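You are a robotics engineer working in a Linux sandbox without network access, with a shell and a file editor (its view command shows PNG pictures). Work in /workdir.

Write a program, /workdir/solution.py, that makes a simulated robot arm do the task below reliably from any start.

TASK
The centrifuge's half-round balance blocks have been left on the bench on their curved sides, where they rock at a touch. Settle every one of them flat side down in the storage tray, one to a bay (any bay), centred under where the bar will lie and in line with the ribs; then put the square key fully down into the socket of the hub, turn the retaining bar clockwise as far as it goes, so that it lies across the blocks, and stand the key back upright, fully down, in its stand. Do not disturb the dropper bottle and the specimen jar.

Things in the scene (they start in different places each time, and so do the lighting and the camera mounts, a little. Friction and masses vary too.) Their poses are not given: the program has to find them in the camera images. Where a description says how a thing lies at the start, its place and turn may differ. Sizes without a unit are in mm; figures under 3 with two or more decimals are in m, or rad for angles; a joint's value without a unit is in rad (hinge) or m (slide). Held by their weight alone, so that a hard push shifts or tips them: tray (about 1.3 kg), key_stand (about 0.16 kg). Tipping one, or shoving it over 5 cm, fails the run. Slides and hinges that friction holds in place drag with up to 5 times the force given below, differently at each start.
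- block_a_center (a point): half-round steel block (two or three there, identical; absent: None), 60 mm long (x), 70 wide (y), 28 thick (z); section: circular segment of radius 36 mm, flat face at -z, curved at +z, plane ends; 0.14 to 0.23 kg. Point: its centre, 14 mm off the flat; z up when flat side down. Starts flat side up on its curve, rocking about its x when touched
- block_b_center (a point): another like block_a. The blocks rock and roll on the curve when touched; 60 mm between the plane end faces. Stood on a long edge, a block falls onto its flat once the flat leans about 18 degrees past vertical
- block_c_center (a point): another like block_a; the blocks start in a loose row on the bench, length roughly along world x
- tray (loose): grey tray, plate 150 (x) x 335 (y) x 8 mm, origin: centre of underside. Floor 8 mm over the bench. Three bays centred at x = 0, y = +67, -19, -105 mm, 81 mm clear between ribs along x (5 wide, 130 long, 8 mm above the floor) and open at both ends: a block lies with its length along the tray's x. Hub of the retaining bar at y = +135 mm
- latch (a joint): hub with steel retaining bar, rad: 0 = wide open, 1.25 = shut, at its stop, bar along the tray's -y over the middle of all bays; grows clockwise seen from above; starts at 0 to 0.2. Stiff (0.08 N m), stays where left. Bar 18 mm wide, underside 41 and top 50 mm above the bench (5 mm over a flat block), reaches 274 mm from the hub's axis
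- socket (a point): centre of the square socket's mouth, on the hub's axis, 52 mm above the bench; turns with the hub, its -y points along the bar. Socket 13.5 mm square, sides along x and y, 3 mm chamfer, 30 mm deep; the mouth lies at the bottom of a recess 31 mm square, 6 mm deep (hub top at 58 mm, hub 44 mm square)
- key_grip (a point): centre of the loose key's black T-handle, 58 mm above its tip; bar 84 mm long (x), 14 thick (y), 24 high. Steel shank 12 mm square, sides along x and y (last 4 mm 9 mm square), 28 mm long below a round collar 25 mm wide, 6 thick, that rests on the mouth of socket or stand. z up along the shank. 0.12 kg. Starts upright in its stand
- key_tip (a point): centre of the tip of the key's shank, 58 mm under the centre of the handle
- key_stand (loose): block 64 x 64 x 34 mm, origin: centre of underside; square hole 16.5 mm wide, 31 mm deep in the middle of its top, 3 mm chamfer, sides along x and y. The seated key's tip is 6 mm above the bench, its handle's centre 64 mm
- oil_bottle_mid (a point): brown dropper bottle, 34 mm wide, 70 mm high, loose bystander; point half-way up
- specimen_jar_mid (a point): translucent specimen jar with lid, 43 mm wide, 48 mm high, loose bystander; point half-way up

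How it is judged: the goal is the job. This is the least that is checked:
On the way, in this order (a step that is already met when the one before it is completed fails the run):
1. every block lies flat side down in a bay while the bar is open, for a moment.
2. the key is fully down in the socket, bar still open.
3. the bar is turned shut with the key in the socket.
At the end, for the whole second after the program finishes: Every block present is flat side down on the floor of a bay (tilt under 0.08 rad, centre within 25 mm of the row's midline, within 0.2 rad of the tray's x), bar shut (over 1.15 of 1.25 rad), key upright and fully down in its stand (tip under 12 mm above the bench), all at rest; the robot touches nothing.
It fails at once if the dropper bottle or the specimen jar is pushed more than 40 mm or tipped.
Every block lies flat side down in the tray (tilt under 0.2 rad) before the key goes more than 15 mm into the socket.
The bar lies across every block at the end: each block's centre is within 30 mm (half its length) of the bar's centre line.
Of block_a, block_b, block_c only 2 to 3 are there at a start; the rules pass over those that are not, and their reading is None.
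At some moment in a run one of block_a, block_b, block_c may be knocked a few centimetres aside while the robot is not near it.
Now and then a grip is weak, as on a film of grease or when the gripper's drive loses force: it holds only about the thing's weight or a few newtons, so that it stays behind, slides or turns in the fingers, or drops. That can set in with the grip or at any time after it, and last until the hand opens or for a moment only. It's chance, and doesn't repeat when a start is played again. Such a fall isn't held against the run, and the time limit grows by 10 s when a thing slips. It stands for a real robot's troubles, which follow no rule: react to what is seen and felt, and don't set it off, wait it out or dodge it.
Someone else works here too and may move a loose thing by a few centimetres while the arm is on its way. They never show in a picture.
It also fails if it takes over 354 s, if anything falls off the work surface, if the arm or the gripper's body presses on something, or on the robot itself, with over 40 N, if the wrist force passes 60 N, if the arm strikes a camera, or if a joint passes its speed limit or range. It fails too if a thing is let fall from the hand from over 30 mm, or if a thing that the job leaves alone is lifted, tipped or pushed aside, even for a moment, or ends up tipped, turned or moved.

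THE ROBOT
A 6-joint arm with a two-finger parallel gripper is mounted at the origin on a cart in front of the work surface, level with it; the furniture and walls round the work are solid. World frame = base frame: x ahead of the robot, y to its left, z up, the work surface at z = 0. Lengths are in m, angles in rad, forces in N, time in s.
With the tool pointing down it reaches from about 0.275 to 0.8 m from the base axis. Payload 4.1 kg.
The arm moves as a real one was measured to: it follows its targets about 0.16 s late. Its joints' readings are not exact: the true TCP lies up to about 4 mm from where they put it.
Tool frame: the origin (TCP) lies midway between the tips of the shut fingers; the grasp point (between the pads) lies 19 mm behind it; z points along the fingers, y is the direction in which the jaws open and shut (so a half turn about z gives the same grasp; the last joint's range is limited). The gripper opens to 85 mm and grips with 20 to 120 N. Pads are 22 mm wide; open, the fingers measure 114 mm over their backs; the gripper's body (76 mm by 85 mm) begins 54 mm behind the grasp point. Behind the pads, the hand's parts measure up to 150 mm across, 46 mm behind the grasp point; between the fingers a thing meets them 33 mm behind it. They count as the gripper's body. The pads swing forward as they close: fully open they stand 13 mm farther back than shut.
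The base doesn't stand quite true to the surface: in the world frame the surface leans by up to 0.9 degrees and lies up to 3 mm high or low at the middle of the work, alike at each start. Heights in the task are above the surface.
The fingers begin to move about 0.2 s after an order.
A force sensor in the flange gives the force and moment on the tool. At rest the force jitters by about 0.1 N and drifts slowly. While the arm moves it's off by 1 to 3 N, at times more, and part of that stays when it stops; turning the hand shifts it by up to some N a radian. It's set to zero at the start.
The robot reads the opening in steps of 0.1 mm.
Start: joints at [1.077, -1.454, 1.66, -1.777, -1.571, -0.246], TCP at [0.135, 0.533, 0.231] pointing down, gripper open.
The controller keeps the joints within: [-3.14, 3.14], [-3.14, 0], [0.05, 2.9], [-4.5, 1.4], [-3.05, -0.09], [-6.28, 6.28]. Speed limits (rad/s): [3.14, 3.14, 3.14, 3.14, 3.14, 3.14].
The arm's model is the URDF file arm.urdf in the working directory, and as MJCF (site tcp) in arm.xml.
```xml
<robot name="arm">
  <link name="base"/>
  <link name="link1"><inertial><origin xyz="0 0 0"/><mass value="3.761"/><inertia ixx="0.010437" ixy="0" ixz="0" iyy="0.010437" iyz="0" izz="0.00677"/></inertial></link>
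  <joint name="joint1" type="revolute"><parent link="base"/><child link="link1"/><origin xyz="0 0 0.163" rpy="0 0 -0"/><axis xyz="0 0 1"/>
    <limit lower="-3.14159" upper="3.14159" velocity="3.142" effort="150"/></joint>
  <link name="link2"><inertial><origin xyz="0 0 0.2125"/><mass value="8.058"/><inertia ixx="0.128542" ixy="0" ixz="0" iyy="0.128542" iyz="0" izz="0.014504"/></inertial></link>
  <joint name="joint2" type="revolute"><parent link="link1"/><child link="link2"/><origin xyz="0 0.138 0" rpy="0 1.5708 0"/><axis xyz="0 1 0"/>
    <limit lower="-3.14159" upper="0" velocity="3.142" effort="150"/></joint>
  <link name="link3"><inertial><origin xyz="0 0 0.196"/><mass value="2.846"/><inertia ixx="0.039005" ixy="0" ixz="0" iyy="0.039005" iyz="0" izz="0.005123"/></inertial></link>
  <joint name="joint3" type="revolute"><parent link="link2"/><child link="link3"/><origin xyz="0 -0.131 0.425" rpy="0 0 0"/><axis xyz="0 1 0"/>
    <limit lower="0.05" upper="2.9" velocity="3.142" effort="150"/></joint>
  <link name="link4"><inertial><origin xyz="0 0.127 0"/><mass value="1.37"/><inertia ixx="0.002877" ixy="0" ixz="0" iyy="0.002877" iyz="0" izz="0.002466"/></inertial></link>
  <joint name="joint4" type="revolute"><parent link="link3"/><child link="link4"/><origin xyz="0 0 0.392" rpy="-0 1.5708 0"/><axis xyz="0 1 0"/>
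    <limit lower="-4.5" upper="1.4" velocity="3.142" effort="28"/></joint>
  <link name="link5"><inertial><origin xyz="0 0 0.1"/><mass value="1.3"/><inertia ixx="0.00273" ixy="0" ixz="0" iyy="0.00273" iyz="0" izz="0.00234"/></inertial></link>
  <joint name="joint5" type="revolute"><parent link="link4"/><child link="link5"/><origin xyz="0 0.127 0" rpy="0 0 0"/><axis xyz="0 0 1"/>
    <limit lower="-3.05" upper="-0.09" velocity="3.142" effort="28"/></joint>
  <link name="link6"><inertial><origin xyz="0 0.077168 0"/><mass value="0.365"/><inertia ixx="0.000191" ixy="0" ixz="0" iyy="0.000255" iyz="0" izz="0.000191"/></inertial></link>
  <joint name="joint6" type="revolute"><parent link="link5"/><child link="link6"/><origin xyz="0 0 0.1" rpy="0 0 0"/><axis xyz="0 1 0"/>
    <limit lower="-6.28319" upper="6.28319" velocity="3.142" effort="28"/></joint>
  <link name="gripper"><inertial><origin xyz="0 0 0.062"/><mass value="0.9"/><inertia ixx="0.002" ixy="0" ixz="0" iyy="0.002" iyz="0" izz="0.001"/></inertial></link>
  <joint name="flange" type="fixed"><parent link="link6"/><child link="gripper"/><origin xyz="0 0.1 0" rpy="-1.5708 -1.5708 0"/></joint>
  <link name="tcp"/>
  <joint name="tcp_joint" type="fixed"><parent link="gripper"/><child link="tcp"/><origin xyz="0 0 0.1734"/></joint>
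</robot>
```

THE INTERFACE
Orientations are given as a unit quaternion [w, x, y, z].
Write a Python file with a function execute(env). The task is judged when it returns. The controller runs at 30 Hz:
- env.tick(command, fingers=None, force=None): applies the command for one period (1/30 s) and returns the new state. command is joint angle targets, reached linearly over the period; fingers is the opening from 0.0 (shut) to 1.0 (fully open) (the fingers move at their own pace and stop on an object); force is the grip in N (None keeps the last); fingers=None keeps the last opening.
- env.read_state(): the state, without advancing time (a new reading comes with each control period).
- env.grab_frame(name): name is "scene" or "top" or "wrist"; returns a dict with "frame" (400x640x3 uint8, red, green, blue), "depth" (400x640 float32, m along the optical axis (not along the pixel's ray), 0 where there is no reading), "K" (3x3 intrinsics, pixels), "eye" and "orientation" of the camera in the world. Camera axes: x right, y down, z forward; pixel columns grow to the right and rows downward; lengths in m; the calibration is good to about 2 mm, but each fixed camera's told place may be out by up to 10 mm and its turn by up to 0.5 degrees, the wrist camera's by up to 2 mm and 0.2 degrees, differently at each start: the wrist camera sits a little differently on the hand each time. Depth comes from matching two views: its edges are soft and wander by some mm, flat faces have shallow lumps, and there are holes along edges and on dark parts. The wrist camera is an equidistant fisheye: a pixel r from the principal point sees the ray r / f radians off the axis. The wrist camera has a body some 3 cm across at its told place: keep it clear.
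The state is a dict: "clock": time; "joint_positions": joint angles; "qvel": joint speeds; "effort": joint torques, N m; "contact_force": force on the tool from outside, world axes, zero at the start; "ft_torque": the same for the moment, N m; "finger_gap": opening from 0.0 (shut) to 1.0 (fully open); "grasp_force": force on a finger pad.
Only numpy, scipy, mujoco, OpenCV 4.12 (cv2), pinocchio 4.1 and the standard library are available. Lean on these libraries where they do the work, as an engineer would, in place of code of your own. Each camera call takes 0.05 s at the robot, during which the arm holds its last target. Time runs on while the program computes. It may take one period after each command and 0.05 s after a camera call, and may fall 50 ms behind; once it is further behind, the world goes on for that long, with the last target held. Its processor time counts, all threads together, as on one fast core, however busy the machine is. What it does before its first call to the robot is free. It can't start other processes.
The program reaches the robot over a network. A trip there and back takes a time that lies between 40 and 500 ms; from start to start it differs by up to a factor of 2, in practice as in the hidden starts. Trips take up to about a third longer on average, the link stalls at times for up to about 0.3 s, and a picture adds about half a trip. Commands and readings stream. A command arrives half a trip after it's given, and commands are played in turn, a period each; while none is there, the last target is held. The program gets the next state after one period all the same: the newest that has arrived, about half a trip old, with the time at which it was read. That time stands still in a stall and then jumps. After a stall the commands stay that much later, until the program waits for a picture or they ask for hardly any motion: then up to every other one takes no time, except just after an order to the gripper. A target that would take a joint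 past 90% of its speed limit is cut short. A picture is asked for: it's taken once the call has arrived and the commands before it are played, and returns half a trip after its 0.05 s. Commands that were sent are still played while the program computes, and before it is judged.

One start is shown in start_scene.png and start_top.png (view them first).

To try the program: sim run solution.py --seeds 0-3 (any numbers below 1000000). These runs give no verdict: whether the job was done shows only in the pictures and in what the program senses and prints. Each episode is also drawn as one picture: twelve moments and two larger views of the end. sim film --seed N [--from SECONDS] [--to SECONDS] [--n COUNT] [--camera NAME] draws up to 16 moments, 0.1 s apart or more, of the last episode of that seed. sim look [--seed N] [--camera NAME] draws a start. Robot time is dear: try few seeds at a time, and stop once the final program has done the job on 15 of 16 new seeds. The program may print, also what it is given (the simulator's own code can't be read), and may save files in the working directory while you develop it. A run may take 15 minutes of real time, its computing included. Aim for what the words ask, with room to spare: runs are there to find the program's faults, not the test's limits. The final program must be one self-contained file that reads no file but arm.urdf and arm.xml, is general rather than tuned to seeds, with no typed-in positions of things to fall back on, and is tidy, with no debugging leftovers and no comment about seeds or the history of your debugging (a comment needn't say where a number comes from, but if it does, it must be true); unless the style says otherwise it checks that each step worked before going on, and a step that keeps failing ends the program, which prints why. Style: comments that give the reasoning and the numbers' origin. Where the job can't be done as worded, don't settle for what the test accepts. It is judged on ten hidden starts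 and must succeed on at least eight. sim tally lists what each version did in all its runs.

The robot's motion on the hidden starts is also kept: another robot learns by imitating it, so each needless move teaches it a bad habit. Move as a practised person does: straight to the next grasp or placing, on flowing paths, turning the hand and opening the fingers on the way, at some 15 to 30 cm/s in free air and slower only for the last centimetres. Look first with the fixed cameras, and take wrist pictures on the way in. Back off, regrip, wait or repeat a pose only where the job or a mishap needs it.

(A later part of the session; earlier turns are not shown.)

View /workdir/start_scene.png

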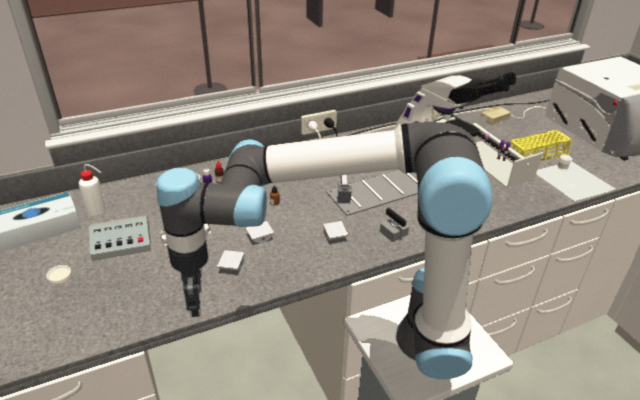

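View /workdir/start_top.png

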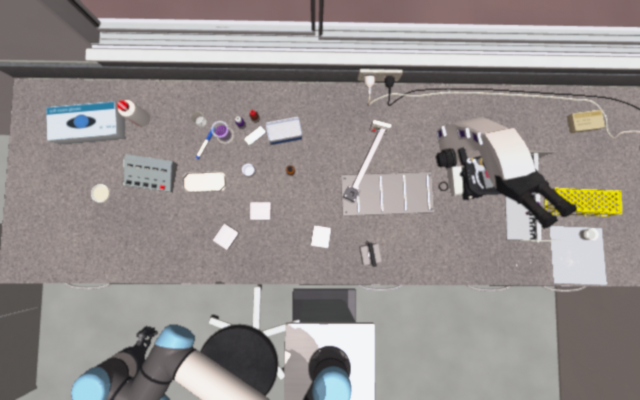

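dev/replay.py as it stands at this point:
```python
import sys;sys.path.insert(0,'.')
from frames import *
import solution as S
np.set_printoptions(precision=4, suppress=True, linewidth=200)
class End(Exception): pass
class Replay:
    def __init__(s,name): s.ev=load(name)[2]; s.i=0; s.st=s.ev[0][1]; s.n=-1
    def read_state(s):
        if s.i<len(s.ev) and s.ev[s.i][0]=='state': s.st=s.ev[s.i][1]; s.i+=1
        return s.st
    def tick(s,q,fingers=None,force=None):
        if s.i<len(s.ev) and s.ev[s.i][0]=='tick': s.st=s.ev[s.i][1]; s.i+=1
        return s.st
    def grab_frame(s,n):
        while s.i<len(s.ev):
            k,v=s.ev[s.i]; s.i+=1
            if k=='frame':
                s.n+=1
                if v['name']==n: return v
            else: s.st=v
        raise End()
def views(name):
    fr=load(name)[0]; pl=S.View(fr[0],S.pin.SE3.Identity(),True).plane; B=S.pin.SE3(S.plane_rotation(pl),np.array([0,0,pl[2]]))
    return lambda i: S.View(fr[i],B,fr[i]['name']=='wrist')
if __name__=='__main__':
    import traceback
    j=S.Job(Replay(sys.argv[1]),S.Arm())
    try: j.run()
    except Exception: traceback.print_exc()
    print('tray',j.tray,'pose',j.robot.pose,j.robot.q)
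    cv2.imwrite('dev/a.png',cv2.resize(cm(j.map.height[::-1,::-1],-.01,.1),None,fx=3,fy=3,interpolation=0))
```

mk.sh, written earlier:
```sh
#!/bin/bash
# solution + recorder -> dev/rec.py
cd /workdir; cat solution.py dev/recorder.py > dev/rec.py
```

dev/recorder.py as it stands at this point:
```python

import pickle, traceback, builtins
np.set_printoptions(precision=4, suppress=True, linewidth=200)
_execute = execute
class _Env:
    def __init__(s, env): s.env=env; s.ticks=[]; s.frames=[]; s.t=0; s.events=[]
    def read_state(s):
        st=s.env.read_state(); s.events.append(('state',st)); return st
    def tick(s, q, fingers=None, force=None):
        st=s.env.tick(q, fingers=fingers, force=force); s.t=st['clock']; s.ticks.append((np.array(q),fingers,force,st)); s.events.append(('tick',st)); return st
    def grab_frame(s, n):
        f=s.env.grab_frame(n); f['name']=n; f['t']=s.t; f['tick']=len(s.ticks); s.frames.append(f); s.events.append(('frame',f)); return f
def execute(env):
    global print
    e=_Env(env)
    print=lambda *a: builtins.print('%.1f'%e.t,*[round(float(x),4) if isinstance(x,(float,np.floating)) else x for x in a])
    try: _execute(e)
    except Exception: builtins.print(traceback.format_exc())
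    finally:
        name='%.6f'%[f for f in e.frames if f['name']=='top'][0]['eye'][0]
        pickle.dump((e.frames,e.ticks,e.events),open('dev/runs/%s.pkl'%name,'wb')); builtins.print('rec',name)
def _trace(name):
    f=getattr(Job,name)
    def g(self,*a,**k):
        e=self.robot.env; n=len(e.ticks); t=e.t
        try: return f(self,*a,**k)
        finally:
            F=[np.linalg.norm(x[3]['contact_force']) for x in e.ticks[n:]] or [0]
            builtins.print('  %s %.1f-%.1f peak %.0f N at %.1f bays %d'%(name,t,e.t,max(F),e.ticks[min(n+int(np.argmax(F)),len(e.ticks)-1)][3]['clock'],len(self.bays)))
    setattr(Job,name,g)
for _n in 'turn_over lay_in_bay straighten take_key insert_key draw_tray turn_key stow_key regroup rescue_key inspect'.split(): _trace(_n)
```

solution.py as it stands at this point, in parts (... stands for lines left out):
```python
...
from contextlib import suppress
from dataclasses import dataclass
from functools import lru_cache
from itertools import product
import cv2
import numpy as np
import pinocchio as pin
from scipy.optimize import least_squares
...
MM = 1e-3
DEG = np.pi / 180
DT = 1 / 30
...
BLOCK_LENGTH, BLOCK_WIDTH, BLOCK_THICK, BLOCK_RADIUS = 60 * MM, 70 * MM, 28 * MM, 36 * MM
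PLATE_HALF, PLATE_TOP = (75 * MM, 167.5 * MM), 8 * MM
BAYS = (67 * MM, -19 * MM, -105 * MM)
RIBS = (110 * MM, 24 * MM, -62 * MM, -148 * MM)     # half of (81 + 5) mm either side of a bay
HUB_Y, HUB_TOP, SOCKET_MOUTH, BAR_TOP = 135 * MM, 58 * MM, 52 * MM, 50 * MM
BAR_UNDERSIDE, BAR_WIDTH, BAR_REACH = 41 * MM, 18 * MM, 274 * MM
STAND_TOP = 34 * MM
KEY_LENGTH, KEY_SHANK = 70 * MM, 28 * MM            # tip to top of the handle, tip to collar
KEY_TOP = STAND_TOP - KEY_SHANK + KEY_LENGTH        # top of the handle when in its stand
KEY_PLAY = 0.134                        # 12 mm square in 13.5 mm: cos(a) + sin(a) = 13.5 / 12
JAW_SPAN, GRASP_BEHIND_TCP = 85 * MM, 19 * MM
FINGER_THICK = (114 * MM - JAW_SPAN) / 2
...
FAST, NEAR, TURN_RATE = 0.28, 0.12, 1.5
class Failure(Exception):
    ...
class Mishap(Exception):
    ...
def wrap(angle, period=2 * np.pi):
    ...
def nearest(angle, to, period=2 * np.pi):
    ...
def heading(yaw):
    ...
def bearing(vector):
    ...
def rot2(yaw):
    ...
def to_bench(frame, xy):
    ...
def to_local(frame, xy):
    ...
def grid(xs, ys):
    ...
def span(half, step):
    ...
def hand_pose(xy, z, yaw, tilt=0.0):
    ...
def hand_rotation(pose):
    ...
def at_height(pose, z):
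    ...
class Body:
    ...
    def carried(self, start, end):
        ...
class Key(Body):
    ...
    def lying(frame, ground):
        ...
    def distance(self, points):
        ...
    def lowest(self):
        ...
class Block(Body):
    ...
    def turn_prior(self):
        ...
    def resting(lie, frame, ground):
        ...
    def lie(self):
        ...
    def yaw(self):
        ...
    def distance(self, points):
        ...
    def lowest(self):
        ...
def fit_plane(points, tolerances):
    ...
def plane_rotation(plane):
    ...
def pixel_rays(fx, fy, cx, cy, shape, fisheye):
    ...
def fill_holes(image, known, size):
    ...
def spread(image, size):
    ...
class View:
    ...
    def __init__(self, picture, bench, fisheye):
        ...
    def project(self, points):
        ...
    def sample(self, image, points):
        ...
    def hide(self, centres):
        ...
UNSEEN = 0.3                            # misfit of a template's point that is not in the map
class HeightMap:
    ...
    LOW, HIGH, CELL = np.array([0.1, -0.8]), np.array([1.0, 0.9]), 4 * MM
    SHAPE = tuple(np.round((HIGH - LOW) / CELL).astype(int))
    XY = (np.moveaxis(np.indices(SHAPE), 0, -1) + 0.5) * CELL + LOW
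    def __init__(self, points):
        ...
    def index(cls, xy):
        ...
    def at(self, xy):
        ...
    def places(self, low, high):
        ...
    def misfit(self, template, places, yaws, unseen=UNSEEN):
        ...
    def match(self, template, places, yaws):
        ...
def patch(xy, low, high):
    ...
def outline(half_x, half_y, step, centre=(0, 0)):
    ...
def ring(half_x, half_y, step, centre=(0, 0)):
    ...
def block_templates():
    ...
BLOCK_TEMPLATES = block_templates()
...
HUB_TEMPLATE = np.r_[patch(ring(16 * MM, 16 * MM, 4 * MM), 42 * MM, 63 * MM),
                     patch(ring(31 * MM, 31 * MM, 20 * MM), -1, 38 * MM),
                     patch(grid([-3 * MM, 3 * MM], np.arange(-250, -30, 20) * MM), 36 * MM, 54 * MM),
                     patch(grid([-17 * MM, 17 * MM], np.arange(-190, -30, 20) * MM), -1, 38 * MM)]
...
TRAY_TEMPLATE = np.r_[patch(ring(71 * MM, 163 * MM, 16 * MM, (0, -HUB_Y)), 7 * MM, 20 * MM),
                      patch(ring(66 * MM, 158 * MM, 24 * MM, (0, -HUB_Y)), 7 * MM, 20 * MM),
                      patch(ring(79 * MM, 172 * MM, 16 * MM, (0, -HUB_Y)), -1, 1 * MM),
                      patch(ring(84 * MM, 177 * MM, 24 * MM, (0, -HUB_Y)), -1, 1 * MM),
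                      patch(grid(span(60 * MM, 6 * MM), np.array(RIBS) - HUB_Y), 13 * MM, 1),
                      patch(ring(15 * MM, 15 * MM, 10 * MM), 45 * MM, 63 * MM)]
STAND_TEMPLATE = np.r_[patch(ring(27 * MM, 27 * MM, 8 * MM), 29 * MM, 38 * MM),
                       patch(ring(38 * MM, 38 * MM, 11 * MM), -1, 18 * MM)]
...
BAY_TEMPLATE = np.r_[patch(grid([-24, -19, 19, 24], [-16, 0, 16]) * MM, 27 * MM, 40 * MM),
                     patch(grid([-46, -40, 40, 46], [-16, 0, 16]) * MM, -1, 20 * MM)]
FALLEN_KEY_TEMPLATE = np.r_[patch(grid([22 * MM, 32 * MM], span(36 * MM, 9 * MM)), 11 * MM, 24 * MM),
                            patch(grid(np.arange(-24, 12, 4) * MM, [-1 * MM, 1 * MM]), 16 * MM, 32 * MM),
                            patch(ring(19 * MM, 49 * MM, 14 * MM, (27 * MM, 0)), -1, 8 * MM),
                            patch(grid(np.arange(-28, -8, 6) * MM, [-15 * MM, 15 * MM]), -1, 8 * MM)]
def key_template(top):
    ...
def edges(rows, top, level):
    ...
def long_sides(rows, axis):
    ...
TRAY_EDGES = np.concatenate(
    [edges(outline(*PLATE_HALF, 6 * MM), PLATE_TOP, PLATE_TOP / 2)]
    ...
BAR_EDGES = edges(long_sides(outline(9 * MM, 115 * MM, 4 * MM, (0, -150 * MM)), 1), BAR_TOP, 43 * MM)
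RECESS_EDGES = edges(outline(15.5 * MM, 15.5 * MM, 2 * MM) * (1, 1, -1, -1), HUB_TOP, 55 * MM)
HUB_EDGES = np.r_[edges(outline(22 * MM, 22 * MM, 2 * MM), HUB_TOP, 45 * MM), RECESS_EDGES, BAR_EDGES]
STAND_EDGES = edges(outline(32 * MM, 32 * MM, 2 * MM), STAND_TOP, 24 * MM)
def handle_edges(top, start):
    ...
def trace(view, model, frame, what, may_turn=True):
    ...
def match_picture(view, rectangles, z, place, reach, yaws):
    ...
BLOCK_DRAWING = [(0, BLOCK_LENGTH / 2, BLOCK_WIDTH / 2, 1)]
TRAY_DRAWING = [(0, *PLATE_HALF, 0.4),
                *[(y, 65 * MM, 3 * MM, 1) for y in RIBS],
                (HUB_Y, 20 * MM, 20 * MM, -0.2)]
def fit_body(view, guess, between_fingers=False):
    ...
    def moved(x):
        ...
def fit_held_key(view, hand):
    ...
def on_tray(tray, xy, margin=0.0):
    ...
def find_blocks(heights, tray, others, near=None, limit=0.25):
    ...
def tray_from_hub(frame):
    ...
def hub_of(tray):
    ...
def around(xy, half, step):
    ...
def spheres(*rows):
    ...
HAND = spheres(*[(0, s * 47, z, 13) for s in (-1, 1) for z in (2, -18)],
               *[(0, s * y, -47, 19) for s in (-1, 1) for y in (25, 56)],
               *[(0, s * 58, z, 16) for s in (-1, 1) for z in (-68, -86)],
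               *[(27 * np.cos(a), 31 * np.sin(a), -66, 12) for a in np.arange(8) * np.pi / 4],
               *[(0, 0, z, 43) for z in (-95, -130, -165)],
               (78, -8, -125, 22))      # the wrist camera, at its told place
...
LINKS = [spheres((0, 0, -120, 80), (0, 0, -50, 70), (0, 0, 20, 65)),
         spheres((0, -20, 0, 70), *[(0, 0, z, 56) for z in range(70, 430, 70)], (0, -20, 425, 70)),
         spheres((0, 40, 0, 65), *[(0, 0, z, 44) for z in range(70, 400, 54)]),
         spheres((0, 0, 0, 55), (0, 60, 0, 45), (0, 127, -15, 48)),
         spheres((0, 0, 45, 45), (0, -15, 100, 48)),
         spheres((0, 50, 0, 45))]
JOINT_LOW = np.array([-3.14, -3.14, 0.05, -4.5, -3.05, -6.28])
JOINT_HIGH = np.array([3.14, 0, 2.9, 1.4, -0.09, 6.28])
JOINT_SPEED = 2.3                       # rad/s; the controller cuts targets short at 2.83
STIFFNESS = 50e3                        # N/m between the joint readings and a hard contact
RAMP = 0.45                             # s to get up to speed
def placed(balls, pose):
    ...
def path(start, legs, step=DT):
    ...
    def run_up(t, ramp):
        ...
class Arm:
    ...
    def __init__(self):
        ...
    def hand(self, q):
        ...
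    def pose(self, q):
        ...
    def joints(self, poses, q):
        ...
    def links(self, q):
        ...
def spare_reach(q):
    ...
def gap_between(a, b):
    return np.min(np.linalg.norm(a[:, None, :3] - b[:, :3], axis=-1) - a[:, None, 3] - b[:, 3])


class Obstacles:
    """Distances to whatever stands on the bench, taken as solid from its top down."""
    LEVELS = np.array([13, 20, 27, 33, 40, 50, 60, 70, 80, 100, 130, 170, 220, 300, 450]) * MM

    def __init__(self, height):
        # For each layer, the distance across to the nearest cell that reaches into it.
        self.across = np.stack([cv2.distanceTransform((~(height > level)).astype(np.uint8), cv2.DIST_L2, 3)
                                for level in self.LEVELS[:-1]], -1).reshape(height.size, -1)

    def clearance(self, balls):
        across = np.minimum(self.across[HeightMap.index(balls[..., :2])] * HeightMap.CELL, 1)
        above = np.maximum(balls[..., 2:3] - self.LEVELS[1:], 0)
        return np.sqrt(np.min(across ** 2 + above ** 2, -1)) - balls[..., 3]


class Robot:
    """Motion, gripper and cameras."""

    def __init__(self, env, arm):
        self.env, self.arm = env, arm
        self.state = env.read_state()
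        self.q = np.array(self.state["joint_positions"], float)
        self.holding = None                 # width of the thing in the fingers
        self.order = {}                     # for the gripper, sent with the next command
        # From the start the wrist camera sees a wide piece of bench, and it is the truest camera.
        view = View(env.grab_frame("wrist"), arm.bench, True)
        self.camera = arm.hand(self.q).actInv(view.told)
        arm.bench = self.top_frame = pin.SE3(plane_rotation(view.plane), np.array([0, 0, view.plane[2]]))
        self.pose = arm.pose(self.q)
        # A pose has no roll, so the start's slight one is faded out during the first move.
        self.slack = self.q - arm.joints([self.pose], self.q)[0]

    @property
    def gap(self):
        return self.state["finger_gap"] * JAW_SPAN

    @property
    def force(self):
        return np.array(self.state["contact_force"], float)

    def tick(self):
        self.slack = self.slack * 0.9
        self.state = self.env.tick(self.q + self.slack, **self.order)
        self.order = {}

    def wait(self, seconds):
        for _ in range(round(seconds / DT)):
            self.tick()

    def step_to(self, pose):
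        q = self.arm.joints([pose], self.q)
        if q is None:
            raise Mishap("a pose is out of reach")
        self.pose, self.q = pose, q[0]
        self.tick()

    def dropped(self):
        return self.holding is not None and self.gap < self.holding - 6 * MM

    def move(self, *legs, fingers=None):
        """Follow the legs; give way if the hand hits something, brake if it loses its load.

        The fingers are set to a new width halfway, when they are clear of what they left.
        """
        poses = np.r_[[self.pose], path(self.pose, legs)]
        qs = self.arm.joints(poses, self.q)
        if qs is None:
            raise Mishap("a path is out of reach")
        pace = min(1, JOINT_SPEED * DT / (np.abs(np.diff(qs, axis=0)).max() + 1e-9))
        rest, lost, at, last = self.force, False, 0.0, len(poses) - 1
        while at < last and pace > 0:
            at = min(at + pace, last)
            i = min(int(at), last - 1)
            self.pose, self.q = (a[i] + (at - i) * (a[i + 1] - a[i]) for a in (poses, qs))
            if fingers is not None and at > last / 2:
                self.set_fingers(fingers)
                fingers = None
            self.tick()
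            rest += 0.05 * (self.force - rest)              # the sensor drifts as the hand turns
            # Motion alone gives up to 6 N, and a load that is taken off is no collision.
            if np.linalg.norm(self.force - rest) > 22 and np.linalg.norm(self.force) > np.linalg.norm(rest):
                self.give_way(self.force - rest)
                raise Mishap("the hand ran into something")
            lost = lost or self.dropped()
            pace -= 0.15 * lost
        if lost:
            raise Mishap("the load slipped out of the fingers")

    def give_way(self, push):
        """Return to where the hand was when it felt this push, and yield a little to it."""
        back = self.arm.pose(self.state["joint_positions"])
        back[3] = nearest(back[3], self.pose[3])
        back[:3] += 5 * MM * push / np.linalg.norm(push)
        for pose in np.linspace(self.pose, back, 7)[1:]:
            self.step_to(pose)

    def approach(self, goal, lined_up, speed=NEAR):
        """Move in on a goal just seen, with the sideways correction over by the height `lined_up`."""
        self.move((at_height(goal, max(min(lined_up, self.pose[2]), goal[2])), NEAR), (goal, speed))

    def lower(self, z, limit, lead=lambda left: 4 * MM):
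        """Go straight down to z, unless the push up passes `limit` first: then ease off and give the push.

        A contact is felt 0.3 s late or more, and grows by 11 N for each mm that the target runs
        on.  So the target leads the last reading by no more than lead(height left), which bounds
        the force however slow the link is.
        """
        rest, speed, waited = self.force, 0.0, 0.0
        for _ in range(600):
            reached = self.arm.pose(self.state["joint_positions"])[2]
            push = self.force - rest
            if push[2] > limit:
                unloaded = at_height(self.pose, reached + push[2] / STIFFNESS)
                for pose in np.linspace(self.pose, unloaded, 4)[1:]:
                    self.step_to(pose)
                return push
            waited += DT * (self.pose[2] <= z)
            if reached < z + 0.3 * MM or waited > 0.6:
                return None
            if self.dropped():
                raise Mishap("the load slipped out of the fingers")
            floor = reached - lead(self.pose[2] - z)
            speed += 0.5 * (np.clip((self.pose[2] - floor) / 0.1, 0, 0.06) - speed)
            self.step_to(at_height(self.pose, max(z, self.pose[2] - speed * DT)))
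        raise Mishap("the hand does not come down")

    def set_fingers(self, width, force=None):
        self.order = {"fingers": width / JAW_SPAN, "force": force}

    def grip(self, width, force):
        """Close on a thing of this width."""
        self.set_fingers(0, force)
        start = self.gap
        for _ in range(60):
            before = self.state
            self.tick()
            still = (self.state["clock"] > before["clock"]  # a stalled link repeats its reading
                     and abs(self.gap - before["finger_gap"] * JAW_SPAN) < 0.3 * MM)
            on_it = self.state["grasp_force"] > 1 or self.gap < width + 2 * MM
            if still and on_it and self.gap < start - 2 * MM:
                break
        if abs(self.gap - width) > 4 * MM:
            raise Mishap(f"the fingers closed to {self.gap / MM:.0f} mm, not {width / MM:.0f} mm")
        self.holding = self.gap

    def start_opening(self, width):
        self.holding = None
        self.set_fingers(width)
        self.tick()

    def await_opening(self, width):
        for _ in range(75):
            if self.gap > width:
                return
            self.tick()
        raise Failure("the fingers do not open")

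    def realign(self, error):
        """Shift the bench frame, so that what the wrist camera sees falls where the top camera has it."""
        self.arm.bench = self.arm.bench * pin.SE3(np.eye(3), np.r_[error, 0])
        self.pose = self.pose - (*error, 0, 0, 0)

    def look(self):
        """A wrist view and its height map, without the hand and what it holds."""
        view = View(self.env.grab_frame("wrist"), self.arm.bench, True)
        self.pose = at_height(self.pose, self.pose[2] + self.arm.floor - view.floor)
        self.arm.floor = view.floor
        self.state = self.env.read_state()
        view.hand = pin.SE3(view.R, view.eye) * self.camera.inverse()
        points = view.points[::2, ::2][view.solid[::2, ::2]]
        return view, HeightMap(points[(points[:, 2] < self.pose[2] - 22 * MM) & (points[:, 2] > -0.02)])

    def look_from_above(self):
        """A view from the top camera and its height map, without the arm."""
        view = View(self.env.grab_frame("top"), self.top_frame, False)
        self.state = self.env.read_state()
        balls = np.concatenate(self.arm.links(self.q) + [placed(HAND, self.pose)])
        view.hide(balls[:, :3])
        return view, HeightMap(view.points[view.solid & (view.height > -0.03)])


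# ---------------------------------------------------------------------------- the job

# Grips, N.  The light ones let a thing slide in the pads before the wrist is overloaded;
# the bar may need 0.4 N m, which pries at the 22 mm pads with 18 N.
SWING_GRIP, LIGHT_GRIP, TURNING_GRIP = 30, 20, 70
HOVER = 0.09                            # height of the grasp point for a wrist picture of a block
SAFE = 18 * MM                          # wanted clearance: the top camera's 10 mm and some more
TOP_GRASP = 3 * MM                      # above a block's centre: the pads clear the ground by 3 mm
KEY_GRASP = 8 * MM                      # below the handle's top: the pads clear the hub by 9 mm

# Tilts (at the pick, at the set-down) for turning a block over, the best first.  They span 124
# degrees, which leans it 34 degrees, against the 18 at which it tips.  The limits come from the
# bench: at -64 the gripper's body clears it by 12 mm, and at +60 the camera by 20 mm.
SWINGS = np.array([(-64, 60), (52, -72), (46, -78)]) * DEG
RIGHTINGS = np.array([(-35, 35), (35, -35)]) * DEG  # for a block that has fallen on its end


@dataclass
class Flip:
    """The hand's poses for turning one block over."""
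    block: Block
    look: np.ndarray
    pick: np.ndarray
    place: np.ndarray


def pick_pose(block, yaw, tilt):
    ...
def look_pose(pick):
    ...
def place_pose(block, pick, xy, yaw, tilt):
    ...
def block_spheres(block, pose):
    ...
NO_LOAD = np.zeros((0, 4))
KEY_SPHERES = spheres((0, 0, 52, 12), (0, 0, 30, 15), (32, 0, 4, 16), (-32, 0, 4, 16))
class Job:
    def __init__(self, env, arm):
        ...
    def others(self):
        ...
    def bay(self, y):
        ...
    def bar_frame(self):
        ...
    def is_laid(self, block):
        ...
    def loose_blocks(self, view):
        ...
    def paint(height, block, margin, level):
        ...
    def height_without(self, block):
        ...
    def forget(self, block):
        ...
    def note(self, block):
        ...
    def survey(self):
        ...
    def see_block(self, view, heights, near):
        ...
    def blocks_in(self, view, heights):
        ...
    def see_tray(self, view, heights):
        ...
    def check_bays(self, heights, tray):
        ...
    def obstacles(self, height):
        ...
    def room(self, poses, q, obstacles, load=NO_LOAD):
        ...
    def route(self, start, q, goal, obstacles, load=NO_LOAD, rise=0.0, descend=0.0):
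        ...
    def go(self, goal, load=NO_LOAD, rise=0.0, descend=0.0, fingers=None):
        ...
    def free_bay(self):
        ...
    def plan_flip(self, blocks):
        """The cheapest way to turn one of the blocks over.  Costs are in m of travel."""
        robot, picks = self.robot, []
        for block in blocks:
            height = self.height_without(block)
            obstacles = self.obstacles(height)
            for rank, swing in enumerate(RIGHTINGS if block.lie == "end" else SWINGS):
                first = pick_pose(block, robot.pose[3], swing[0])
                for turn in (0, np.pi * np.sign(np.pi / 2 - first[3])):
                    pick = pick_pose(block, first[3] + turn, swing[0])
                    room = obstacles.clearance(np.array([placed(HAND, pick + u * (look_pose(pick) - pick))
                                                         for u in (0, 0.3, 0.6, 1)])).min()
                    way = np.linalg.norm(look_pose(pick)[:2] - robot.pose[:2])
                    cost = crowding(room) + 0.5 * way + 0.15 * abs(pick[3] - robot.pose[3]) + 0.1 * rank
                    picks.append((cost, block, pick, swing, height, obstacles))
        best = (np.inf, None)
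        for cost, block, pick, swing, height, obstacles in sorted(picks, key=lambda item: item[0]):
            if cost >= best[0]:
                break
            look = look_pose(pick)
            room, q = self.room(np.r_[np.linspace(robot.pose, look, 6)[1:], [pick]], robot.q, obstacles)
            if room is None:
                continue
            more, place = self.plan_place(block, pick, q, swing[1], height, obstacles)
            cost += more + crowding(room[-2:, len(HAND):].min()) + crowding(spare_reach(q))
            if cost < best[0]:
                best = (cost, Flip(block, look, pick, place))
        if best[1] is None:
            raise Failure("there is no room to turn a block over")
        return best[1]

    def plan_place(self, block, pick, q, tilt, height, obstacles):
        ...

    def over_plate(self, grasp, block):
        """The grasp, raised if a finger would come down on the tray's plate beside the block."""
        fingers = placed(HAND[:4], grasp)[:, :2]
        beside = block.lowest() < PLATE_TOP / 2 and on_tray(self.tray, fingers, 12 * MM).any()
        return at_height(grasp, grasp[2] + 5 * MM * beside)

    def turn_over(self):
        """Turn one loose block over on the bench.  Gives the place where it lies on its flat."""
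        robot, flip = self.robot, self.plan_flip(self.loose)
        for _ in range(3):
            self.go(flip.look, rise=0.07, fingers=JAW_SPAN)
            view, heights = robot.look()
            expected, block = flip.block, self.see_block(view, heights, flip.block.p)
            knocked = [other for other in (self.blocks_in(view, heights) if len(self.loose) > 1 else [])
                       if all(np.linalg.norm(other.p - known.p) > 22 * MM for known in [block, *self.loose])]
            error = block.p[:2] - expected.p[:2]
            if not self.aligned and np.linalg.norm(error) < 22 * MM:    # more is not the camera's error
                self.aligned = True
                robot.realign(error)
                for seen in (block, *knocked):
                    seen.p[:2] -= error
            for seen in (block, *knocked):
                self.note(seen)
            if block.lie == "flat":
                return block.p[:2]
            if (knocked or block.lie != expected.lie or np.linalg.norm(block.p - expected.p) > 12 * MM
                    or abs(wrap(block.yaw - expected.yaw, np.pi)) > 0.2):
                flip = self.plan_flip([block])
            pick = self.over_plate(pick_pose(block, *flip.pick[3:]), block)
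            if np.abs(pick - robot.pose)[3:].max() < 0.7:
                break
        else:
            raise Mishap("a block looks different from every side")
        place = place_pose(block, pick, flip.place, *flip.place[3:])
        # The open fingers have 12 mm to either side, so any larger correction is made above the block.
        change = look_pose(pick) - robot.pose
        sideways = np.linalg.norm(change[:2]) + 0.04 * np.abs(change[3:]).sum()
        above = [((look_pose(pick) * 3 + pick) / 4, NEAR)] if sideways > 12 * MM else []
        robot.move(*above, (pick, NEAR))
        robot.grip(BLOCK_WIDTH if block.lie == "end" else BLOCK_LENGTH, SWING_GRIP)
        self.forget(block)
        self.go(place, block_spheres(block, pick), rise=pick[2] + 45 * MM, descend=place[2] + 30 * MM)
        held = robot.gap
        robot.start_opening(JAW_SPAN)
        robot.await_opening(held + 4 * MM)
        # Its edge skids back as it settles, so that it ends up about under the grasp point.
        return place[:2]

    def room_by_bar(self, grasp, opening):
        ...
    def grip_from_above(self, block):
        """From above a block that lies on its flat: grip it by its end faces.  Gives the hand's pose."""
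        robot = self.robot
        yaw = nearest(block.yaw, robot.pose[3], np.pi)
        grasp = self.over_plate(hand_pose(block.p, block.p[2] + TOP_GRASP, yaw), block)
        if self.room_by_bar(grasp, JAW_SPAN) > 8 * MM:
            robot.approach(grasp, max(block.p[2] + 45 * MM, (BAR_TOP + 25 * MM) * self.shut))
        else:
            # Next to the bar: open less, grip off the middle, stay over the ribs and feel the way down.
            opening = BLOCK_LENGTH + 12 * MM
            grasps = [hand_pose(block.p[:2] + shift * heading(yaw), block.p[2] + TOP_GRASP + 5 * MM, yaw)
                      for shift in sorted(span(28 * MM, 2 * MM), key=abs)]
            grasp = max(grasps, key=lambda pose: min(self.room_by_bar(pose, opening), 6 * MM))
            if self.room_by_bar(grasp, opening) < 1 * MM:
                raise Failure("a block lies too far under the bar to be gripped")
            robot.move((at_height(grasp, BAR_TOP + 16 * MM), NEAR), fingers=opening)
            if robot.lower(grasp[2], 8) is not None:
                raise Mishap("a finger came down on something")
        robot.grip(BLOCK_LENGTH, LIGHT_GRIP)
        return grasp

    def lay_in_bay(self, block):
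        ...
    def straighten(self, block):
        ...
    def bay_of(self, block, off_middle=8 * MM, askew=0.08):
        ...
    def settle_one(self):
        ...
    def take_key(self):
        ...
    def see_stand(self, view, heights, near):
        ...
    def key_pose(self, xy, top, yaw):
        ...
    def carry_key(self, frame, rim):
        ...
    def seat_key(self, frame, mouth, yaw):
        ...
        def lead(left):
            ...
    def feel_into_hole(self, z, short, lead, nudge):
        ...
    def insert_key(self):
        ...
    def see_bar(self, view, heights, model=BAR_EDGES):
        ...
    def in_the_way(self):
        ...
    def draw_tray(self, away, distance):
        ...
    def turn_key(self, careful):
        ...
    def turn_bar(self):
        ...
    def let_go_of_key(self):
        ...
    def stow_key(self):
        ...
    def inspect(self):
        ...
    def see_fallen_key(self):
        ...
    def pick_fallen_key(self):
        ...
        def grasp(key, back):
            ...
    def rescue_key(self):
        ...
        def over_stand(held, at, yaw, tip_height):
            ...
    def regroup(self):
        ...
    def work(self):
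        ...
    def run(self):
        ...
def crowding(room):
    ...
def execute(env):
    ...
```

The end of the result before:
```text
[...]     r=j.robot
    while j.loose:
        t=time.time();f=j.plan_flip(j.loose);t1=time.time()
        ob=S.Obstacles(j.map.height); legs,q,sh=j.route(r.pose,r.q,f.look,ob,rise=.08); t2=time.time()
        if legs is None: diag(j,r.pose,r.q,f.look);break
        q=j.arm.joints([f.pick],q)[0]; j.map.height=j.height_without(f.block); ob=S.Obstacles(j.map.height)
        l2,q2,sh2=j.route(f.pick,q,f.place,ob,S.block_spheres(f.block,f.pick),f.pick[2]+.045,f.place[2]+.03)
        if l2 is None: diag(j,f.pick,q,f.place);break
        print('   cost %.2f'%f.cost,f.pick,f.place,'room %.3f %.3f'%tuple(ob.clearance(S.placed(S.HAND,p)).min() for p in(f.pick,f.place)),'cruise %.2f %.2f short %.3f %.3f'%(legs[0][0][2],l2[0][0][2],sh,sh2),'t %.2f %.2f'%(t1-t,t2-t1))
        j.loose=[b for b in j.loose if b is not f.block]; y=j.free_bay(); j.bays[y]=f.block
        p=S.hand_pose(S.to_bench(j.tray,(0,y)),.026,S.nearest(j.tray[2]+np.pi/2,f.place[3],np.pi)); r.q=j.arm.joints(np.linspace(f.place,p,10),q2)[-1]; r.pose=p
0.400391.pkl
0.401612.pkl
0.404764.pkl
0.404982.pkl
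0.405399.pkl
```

```bash
cd /workdir && cat > dev/t17.py <<'EOF'
import sys,time,glob,os;sys.path.insert(0,'.')
from replay import *
class E:
    def __init__(s,fs,st): s.f={f['name']:f for f in fs}; s.st=st
    def read_state(s): return s.st
    def grab_frame(s,n): return s.f[n]
def starts():
    for k,l in enumerate(open('dev/starts/index.txt')):
        fs=pickle.load(open('dev/starts/%s.pkl'%l.split()[-1],'rb')); yield k,E(fs,[f for f in fs if f['name']=='top'][0]['state'])
    for k,n in ((100,'0.398659'),(101,'0.407719'),(102,'0.437144'),(106,'0.395360'),(107,'0.404977'),(121,'0.390710')):
        fr,t,ev=load(n); yield k,E(fr[:2],ev[0][1])
for k,e in starts():
    j=S.Job(e,S.Arm()); r=j.robot; o=[]
    while j.loose:
        f=j.plan_flip(j.loose)
        ob=j.obstacles(j.map.height); legs,q,sh=j.route(r.pose,r.q,f.look,ob,rise=.07)
        if legs is None: o.append('NOROUTE1');break
        q=j.arm.joints([f.pick],q)[0]; j.forget(f.block); ob=j.obstacles(j.map.height)
        l2,q2,sh2=j.route(f.pick,q,f.place,ob,S.block_spheres(f.block,f.pick),f.pick[2]+.045,f.place[2]+.03)
        if l2 is None: o.append('NOROUTE2');break
        c=[ob.clearance(S.placed(S.HAND,p)) for p in(f.pick,f.place)]
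        o.append('[t%+3.0f pick %2.0f(%2d) place %2.0f short %.0f %.0f elbow %.1f move %3.0f]'%(f.pick[4]/S.DEG,min(c[0].min(),.099)*1e3,c[0].argmin(),min(c[1].min(),.099)*1e3,sh*1e3,sh2*1e3,min(q[2],q2[2]),1e3*np.linalg.norm((f.pick-f.place)[:2])))
        y=j.free_bay(); j.bays.add(y); j.paint(j.map.height,S.Block.resting('flat',np.r_[j.bay(y),j.tray[2]],.008),0,.036)
        p=S.hand_pose(j.bay(y),.026,S.nearest(j.tray[2]+np.pi/2,f.place[3],np.pi)); r.q=j.arm.joints(np.linspace(f.place,p,10),q2)[-1]; r.pose=p
    print(k,*o)
EOF
python3 dev/t17.py
```

```text
0 [t-64 pick 50( 0) place 32 short 0 0 elbow 1.3 move  12] [t-64 pick 70(22) place 99 short 0 0 elbow 0.9 move  32]
1 [t+52 pick 99( 2) place 22 short 0 0 elbow 1.2 move  28] [t+52 pick 85( 0) place 32 short 0 0 elbow 0.9 move  16]
2 [t-64 pick 83( 0) place 30 short 0 0 elbow 1.8 move  13] [t-64 pick 99(22) place 27 short 0 0 elbow 1.2 move  37]
3 [t-64 pick 38( 0) place 62 short 0 0 elbow 1.5 move  48] [t+46 pick 14(20) place 17 short 0 0 elbow 1.4 move 141]
4 [t+52 pick 52(23) place 22 short 0 0 elbow 1.9 move  76] [t-64 pick 25(22) place 87 short 0 0 elbow 1.0 move  25] [t+52 pick 16(23) place 31 short 0 0 elbow 0.6 move  39]
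5 [t-64 pick 46( 2) place 45 short 0 0 elbow 2.0 move  12] [t+52 pick 21(23) place 22 short 0 0 elbow 1.5 move  32]
6 [t+52 pick 85( 0) place 24 short 0 0 elbow 1.1 move  75] [t+52 pick 63( 0) place 18 short 0 0 elbow 1.4 move  12]
7 [t-64 pick 17( 7) place 36 short 0 0 elbow 1.2 move  15] [t-64 pick 17(11) place 35 short 0 0 elbow 1.5 move  16]
8 [t-64 pick 35( 7) place 59 short 0 0 elbow 1.8 move  12] [t-64 pick 47(11) place 93 short 0 0 elbow 1.3 move  19]
9 [t-64 pick 15(21) place 61 short 0 0 elbow 1.8 move  12] [t-64 pick 41(22) place 55 short 0 0 elbow 1.5 move  14] [t-64 pick 21(22) place 35 short 0 0 elbow 1.4 move  23]
10 [t-64 pick 20(21) place 82 short 0 0 elbow 1.6 move  12] [t-64 pick 14( 2) place 24 short 0 0 elbow 1.9 move  37] [t+52 pick 47(11) place 19 short 0 0 elbow 1.6 move 101]
11 [t-64 pick 99( 2) place 21 short 0 0 elbow 1.4 move  14] [t-64 pick 24(11) place 32 short 0 0 elbow 1.1 move  12]
12 [t-64 pick 16( 2) place 29 short 0 0 elbow 0.8 move  12] [t-64 pick 28(21) place 99 short 0 0 elbow 1.6 move  22] [t-64 pick 16( 8) place 36 short 0 0 elbow 1.0 move  12]
13 [t-64 pick 22(20) place 26 short 0 0 elbow 1.5 move  12] [t+52 pick 55( 0) place 26 short 0 0 elbow 1.1 move  14] [t+46 pick  3( 3) place 39 short 0 0 elbow 0.6 move 238]
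14 [t+52 pick 25( 5) place 30 short 0 0 elbow 1.3 move 167] [t-64 pick 57( 8) place 80 short 0 0 elbow 1.5 move  24]
15 [t-64 pick 22(22) place 44 short 0 0 elbow 1.4 move  43] [t+46 pick 16(11) place 43 short 0 0 elbow 1.4 move  47]
16 [t-64 pick 59( 5) place 38 short 0 0 elbow 1.2 move  14] [t-64 pick 13( 2) place 35 short 0 0 elbow 1.7 move  24]
17 [t-64 pick 99(22) place 99 short 0 0 elbow 1.8 move  58] [t+52 pick 24( 7) place 29 short 0 0 elbow 1.6 move  13]
18 [t-64 pick 76(11) place 99 short 0 0 elbow 1.3 move  23] [t+52 pick 21(13) place 39 short 0 0 elbow 1.6 move  28]
19 [t-64 pick 51(22) place 85 short 0 0 elbow 1.4 move  44] [t+52 pick 22(10) place 29 short 0 0 elbow 1.5 move  13]
100 [t+52 pick 43( 2) place 18 short 0 0 elbow 1.5 move  49] [t-64 pick 20(10) place 47 short 0 0 elbow 1.1 move  24] [t+52 pick 30( 0) place 24 short 0 0 elbow 0.7 move 155]
101 [t+52 pick 12( 2) place 17 short 0 0 elbow 1.6 move 157] [t+52 pick 14( 4) place 27 short 0 0 elbow 1.6 move 268]
102 [t-64 pick 21( 2) place 21 short 0 0 elbow 1.4 move  37] [t+52 pick 18( 7) place 18 short 0 0 elbow 1.4 move  49]
106 [t+52 pick 21(23) place 16 short 0 0 elbow 1.5 move  19] [t+46 pick 18( 2) place 37 short 0 0 elbow 1.8 move  31] [t-64 pick 32(11) place 32 short 0 0 elbow 1.5 move  40]
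107 [t-64 pick 51(22) place 99 short 0 0 elbow 1.3 move  43] [t-64 pick 91( 2) place 33 short 0 0 elbow 2.2 move  31] [t-64 pick 44(11) place 35 short 0 0 elbow 1.6 move  12]
121 [t+46 pick 13(23) place 21 short 0 0 elbow 1.8 move  14] [t+52 pick 43( 7) place 24 short 0 0 elbow 1.6 move  35] [t-64 pick -12(21) place 21 short 0 0 elbow 1.3 move  49]
```

```bash
cd /workdir && cat > dev/t18.py <<'EOF'
import re
src=open('dev/t17.py').read().replace("for k,e in starts():","for k,e in [x for x in starts() if x[0] in (13,121)]:")
src=src.replace("        f=j.plan_flip(j.loose)\n","""        if len(j.loose)==1:
            b=j.loose[0]; h=j.height_without(b); ob=j.obstacles(h); print(b.p,b.yaw,j.tray,r.pose)
            for sw in S.SWINGS:
                first=S.pick_pose(b,r.pose[3],sw[0])
                for turn in (0,np.pi,-np.pi):
                    p=S.pick_pose(b,first[3]+turn,sw[0]); c=ob.clearance(S.placed(S.HAND,p))
                    room,q=j.room(np.r_[np.linspace(r.pose,S.look_pose(p),6)[1:],[p]],r.q,ob)
                    print(p,'%.0f(%d)'%(c.min()*1e3,c.argmin()),None if room is None else (q[2].round(2),room[-2:,len(S.HAND):].min().round(3),j.plan_place(b,p,q,sw[1],h,ob)))
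            cv2.imwrite('dev/m%d.png'%k,cv2.resize(cm(j.map.height[190:40:-1,300:110:-1],-.01,.1),None,fx=4,fy=4,interpolation=0))
        f=j.plan_flip(j.loose)
""")
exec(src)
cv2.imwrite('dev/a.png',np.hstack([cv2.imread('dev/m%d.png'%k) for k in (13,121)]))
EOF
python3 dev/t18.py
```

View /workdir/dev/a.png

```text
[0.5467 0.4622 0.014 ] -1.8907963267948966 [ 0.6118 -0.1518 -0.1   ] [ 0.61   -0.1707  0.026   1.4708  0.    ]
[ 0.5427  0.4499  0.023   1.2508 -1.117 ] -1(1) None
[ 0.5508  0.4745  0.023   4.3924 -1.117 ] 9(21) None
[ 0.5508  0.4745  0.023  -1.8908 -1.117 ] 9(21) None
[0.5508 0.4745 0.023  1.2508 0.9076] 7(23) None
[0.5427 0.4499 0.023  4.3924 0.9076] 2(3) (np.float64(1.99), np.float64(0.054), (np.float64(0.4632692285194955), array([ 0.5217,  0.2872,  0.0449,  3.9997, -1.2566])))
[ 0.5427  0.4499  0.023  -1.8908  0.9076] 2(3) (np.float64(1.99), np.float64(0.054), (np.float64(1.0653116907119782), array([ 0.5717,  0.2372,  0.0449, -1.1054, -1.2566])))
[0.5508 0.4745 0.023  1.2508 0.8029] 12(23) None
[0.5427 0.4499 0.023  4.3924 0.8029] 3(3) (np.float64(1.97), np.float64(0.082), (np.float64(0.5065783880014565), array([ 0.5467,  0.2122,  0.0449,  3.9997, -1.3614])))
[ 0.5427  0.4499  0.023  -1.8908  0.8029] 3(3) (np.float64(1.97), np.float64(0.082), (np.float64(1.526831751557638), array([ 0.4967,  0.3122,  0.0449, -1.8908, -1.3614])))
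13 [t-64 pick 22(20) place 26 short 0 0 elbow 1.5 move  12] [t+52 pick 55( 0) place 26 short 0 0 elbow 1.1 move  14] [t+46 pick  3( 3) place 39 short 0 0 elbow 0.6 move 238]
[ 0.6178 -0.0345  0.014 ] -2.0507963267948965 [ 0.5001 -0.2811  0.015 ] [ 0.5003 -0.3001  0.026   1.5858  0.    ]
[ 0.6118 -0.0461  0.023   1.0908 -1.117 ] -12(21) (np.float64(1.96), np.float64(0.028), (np.float64(0.10413943337653112), array([ 0.6428, -0.0845,  0.0449,  1.0908,  1.0472])))
[ 0.6238 -0.023   0.023   4.2324 -1.117 ] -17(22) None
[ 0.6238 -0.023   0.023  -2.0508 -1.117 ] -17(22) None
[ 0.6238 -0.023   0.023   1.0908  0.9076] -14(23) (np.float64(1.36), np.float64(0.034), (np.float64(0.20730420039239772), array([ 0.6178,  0.0405,  0.0449,  1.4835, -1.2566])))
[ 0.6118 -0.0461  0.023   4.2324  0.9076] -17(23) (np.float64(1.97), np.float64(0.052), (np.float64(0.49264195454549037), array([ 0.5678, -0.0095,  0.0449,  3.447 , -1.2566])))
[ 0.6118 -0.0461  0.023  -2.0508  0.9076] -17(23) (np.float64(1.97), np.float64(0.052), (np.float64(2.005017620639853), array([ 0.6428, -0.0345,  0.0449, -1.2654, -1.2566])))
[ 0.6238 -0.023   0.023   1.0908  0.8029] -10(23) (np.float64(1.41), np.float64(0.04), (np.float64(0.29316652738999405), array([ 0.6178, -0.0345,  0.0449,  2.2689, -1.3614])))
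[ 0.6118 -0.0461  0.023   4.2324  0.8029] -15(23) (np.float64(1.97), np.float64(0.064), (np.float64(0.49802338374612903), array([ 0.5428, -0.0345,  0.0449,  2.6616, -1.3614])))
[ 0.6118 -0.0461  0.023  -2.0508  0.8029] -15(23) (np.float64(1.97), np.float64(0.064), (inf, None))
121 [t+46 pick 13(23) place 21 short 0 0 elbow 1.8 move  14] [t+52 pick 43( 7) place 24 short 0 0 elbow 1.6 move  35] [t-64 pick -12(21) place 21 short 0 0 elbow 1.3 move  49]
```

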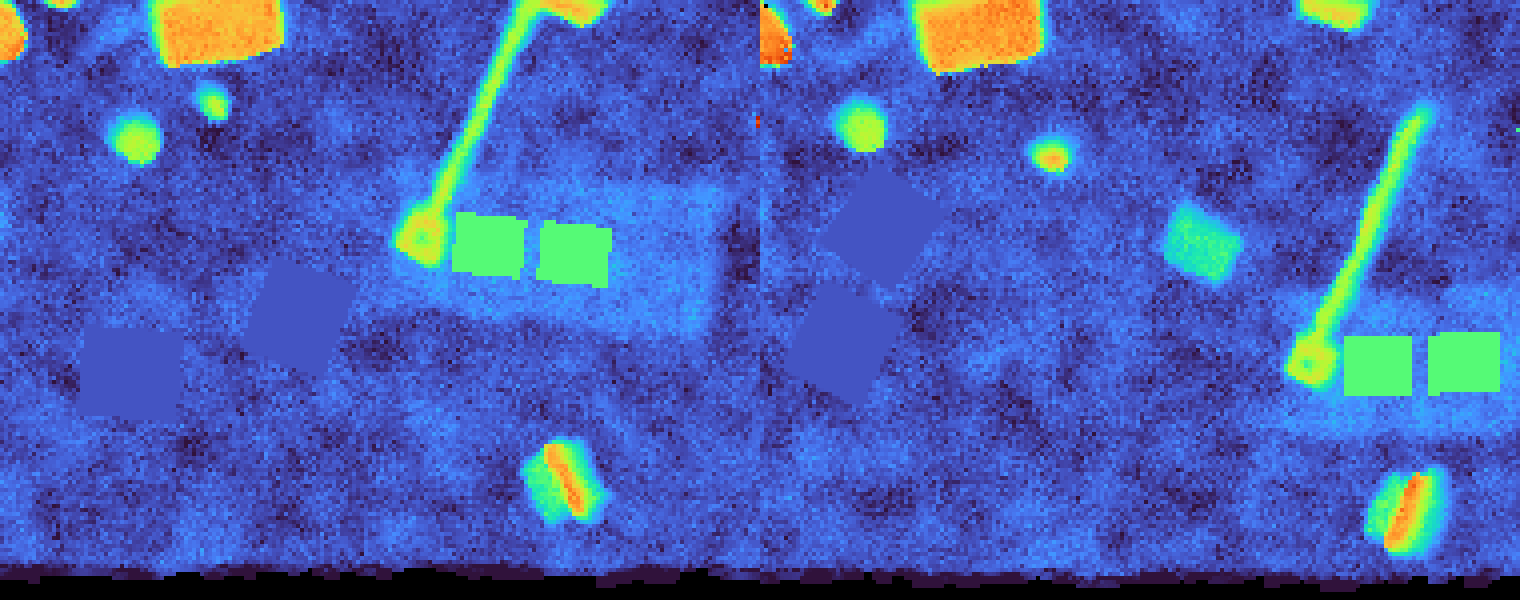

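```bash
cd /workdir && cat > dev/e6.py <<'EOF'
s = open('solution.py').read()
def r(a, b, n=1):
    global s
    assert s.count(a) == n, (s.count(a), a)
    s = s.replace(a, b)
r('''    place: np.ndarray
''','''    place: np.ndarray
    hemmed_in: bool                     # the leaning hand has no room, but an upright one has
''')
r('''            obstacles = self.obstacles(height)
            for rank''','''            obstacles = self.obstacles(height)
            upright = hand_pose(block.p, block.p[2] + TOP_GRASP, block.yaw)
            from_above = obstacles.clearance(placed(HAND, upright)).min()
            for rank''')
r('''                    picks.append((cost, block, pick, swing, height, obstacles))
''','''                    hemmed_in = block.lie == "curve" and room < min(8 * MM, from_above - 4 * MM)
                    picks.append((cost, block, pick, swing, hemmed_in, height, obstacles))
''')
r("for cost, block, pick, swing, height, obstacles in sorted","for cost, block, pick, swing, hemmed_in, height, obstacles in sorted")
r("Flip(block, look, pick, place)","Flip(block, look, pick, place, hemmed_in)")
r('''    def turn_over(self):
        """Turn one loose block over on the bench.  Gives the place where it lies on its flat."""
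        robot, flip = self.robot, self.plan_flip(self.loose)
        for _ in range(3):
''','''    def move_clear(self, block):
        """Carry a block as it lies to where the hand has room to lean.  Gives the block there."""
        robot = self.robot
        self.go(hand_pose(block.p, HOVER, nearest(block.yaw, robot.pose[3], np.pi)), rise=0.07,
                fingers=JAW_SPAN)
        block = self.see_block(*robot.look(), block.p)
        self.note(block)
        if block.lie != "curve":
            raise Mishap("a block does not lie as expected")
        lean, height = pick_pose(block, robot.pose[3], SWINGS[0, 0]), self.height_without(block)
        _, spot = self.plan_place(block, lean, robot.q, lean[4], height, self.obstacles(height))
        if spot is None:
            raise Failure("there is no room to turn a block over")
        grasp = self.grip_from_above(block)
        self.forget(block)
        place = hand_pose((0, 0), grasp[2] - block.lowest() + 1 * MM, grasp[3] + spot[3] - lean[3])
        place[:2] = block.carried(lean, spot).p[:2] - block.carried(grasp, place).p[:2]
        self.set_down(block, grasp, place)
        block = block.carried(grasp, place)
        self.note(block)
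        return block

    def set_down(self, block, grasp, place):
        """Carry the block from where it was gripped to a place on the bench, and let go."""
        robot = self.robot
        self.go(place, block_spheres(block, grasp), rise=grasp[2] + 45 * MM, descend=place[2] + 30 * MM)
        held = robot.gap
        robot.start_opening(JAW_SPAN)
        robot.await_opening(held + 4 * MM)

    def turn_over(self):
        """Turn one loose block over on the bench.  Gives the place where it lies on its flat."""
        robot, flip = self.robot, self.plan_flip(self.loose)
        for _ in range(3):
            if flip.hemmed_in:
                flip = self.plan_flip([self.move_clear(flip.block)])
''')
r('''            if np.abs(pick - robot.pose)[3:].max() < 0.7:
''','''            if np.abs(pick - robot.pose)[3:].max() < 0.7 and not flip.hemmed_in:
''')
r('''        self.go(place, block_spheres(block, pick), rise=pick[2] + 45 * MM, descend=place[2] + 30 * MM)
        held = robot.gap
        robot.start_opening(JAW_SPAN)
        robot.await_opening(held + 4 * MM)
        # Its edge''','''        self.set_down(block, pick, place)
        # Its edge''')
r('''"""From above a block that lies on its flat: grip it by its end faces.  Gives the hand's pose."""''','''"""From the hover over a block, grip it by its end faces.  Gives the hand's pose."""''')
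open('solution.py', 'w').write(s)
EOF
python3 dev/e6.py; awk 'length>110{print FNR": "length}' solution.py; sed -i "s/o.append('\[t%+3.0f/o.append('H'*int(f.hemmed_in)+'[t%+3.0f/" dev/t17.py; python3 dev/t17.py | grep H; sed -i "s/'turn_over lay/'move_clear turn_over lay/" dev/recorder.py; bash dev/mk.sh; sim run dev/rec.py --seeds 121,100; sim tally | tail -1
```

```text
13 [t-64 pick 22(20) place 26 short 0 0 elbow 1.5 move  12] [t+52 pick 55( 0) place 26 short 0 0 elbow 1.1 move  14] H[t+46 pick  3( 3) place 39 short 0 0 elbow 0.6 move 238]
121 [t+46 pick 13(23) place 21 short 0 0 elbow 1.8 move  14] [t+52 pick 43( 7) place 24 short 0 0 elbow 1.6 move  35] H[t-64 pick -12(21) place 21 short 0 0 elbow 1.3 move  49]
seed 121: ran (74.59 s, 0.82 s of it while the program computed)
  peaks (forces smoothed over 0.04 s; joint_speed as a share of its limit): {'wrist_N': 24.3, 'joint_speed': 0.61}; upsets: ['tray was moved 15 mm at 13.5 s', 'block_b knocked at 72.7 s']
  printed:
      turn_over 0.0-7.7 peak 20 N at 7.6 bays 0
      lay_in_bay 9.1-16.3 peak 5 N at 16.2 bays 1
      turn_over 16.3-24.5 peak 21 N at 24.4 bays 1
      lay_in_bay 25.8-32.8 peak 6 N at 32.7 bays 2
      move_clear 32.8-38.8 peak 4 N at 37.0 bays 2
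      turn_over 32.8-45.3 peak 5 N at 42.8 bays 2
      lay_in_bay 46.5-52.9 peak 6 N at 52.8 bays 3
      take_key 52.9-57.4 peak 3 N at 57.3 bays 3
      insert_key 57.4-62.7 peak 20 N at 62.7 bays 3
      turn_key 62.7-65.9 peak 26 N at 62.8 bays 3
      stow_key 65.9-72.6 peak 26 N at 71.6 bays 3
      inspect 72.6-72.6 peak 0 N at 72.6 bays 3
    72.6 Done: the blocks lie in the tray, the bar is shut and the key is in its stand.
    rec 0.390710
seed 100: ran (75.63 s, 0.78 s of it while the program computed)
  peaks (forces smoothed over 0.04 s; joint_speed as a share of its limit): {'wrist_N': 23.23, 'joint_speed': 0.71}; upsets: ['block_c knocked at 17.8 s']
  printed:
      turn_over 0.0-7.8 peak 5 N at 5.0 bays 0
      lay_in_bay 9.1-15.7 peak 8 N at 11.1 bays 1
      turn_over 15.7-23.4 peak 7 N at 20.9 bays 1
      lay_in_bay 24.9-31.1 peak 6 N at 27.6 bays 1
      straighten 32.5-39.4 peak 3 N at 38.2 bays 1
      turn_over 40.1-47.4 peak 6 N at 44.6 bays 2
      lay_in_bay 48.7-55.2 peak 5 N at 51.6 bays 3
      take_key 55.2-59.2 peak 4 N at 57.0 bays 3
      insert_key 59.2-64.3 peak 16 N at 64.3 bays 3
      turn_key 64.3-67.0 peak 22 N at 64.4 bays 3
      stow_key 67.0-73.6 peak 26 N at 72.6 bays 3
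      inspect 73.6-73.6 peak 0 N at 73.6 bays 3
    73.6 Done: the blocks lie in the tray, the bar is shut and the key is in its stand.
    rec 0.398659
seed 100 drawn, picture: /workdir/pics/film_80_100.png
seed 121 drawn, picture: /workdir/pics/film_80_121.png
2 run
The program as it stands hasn't run.
```

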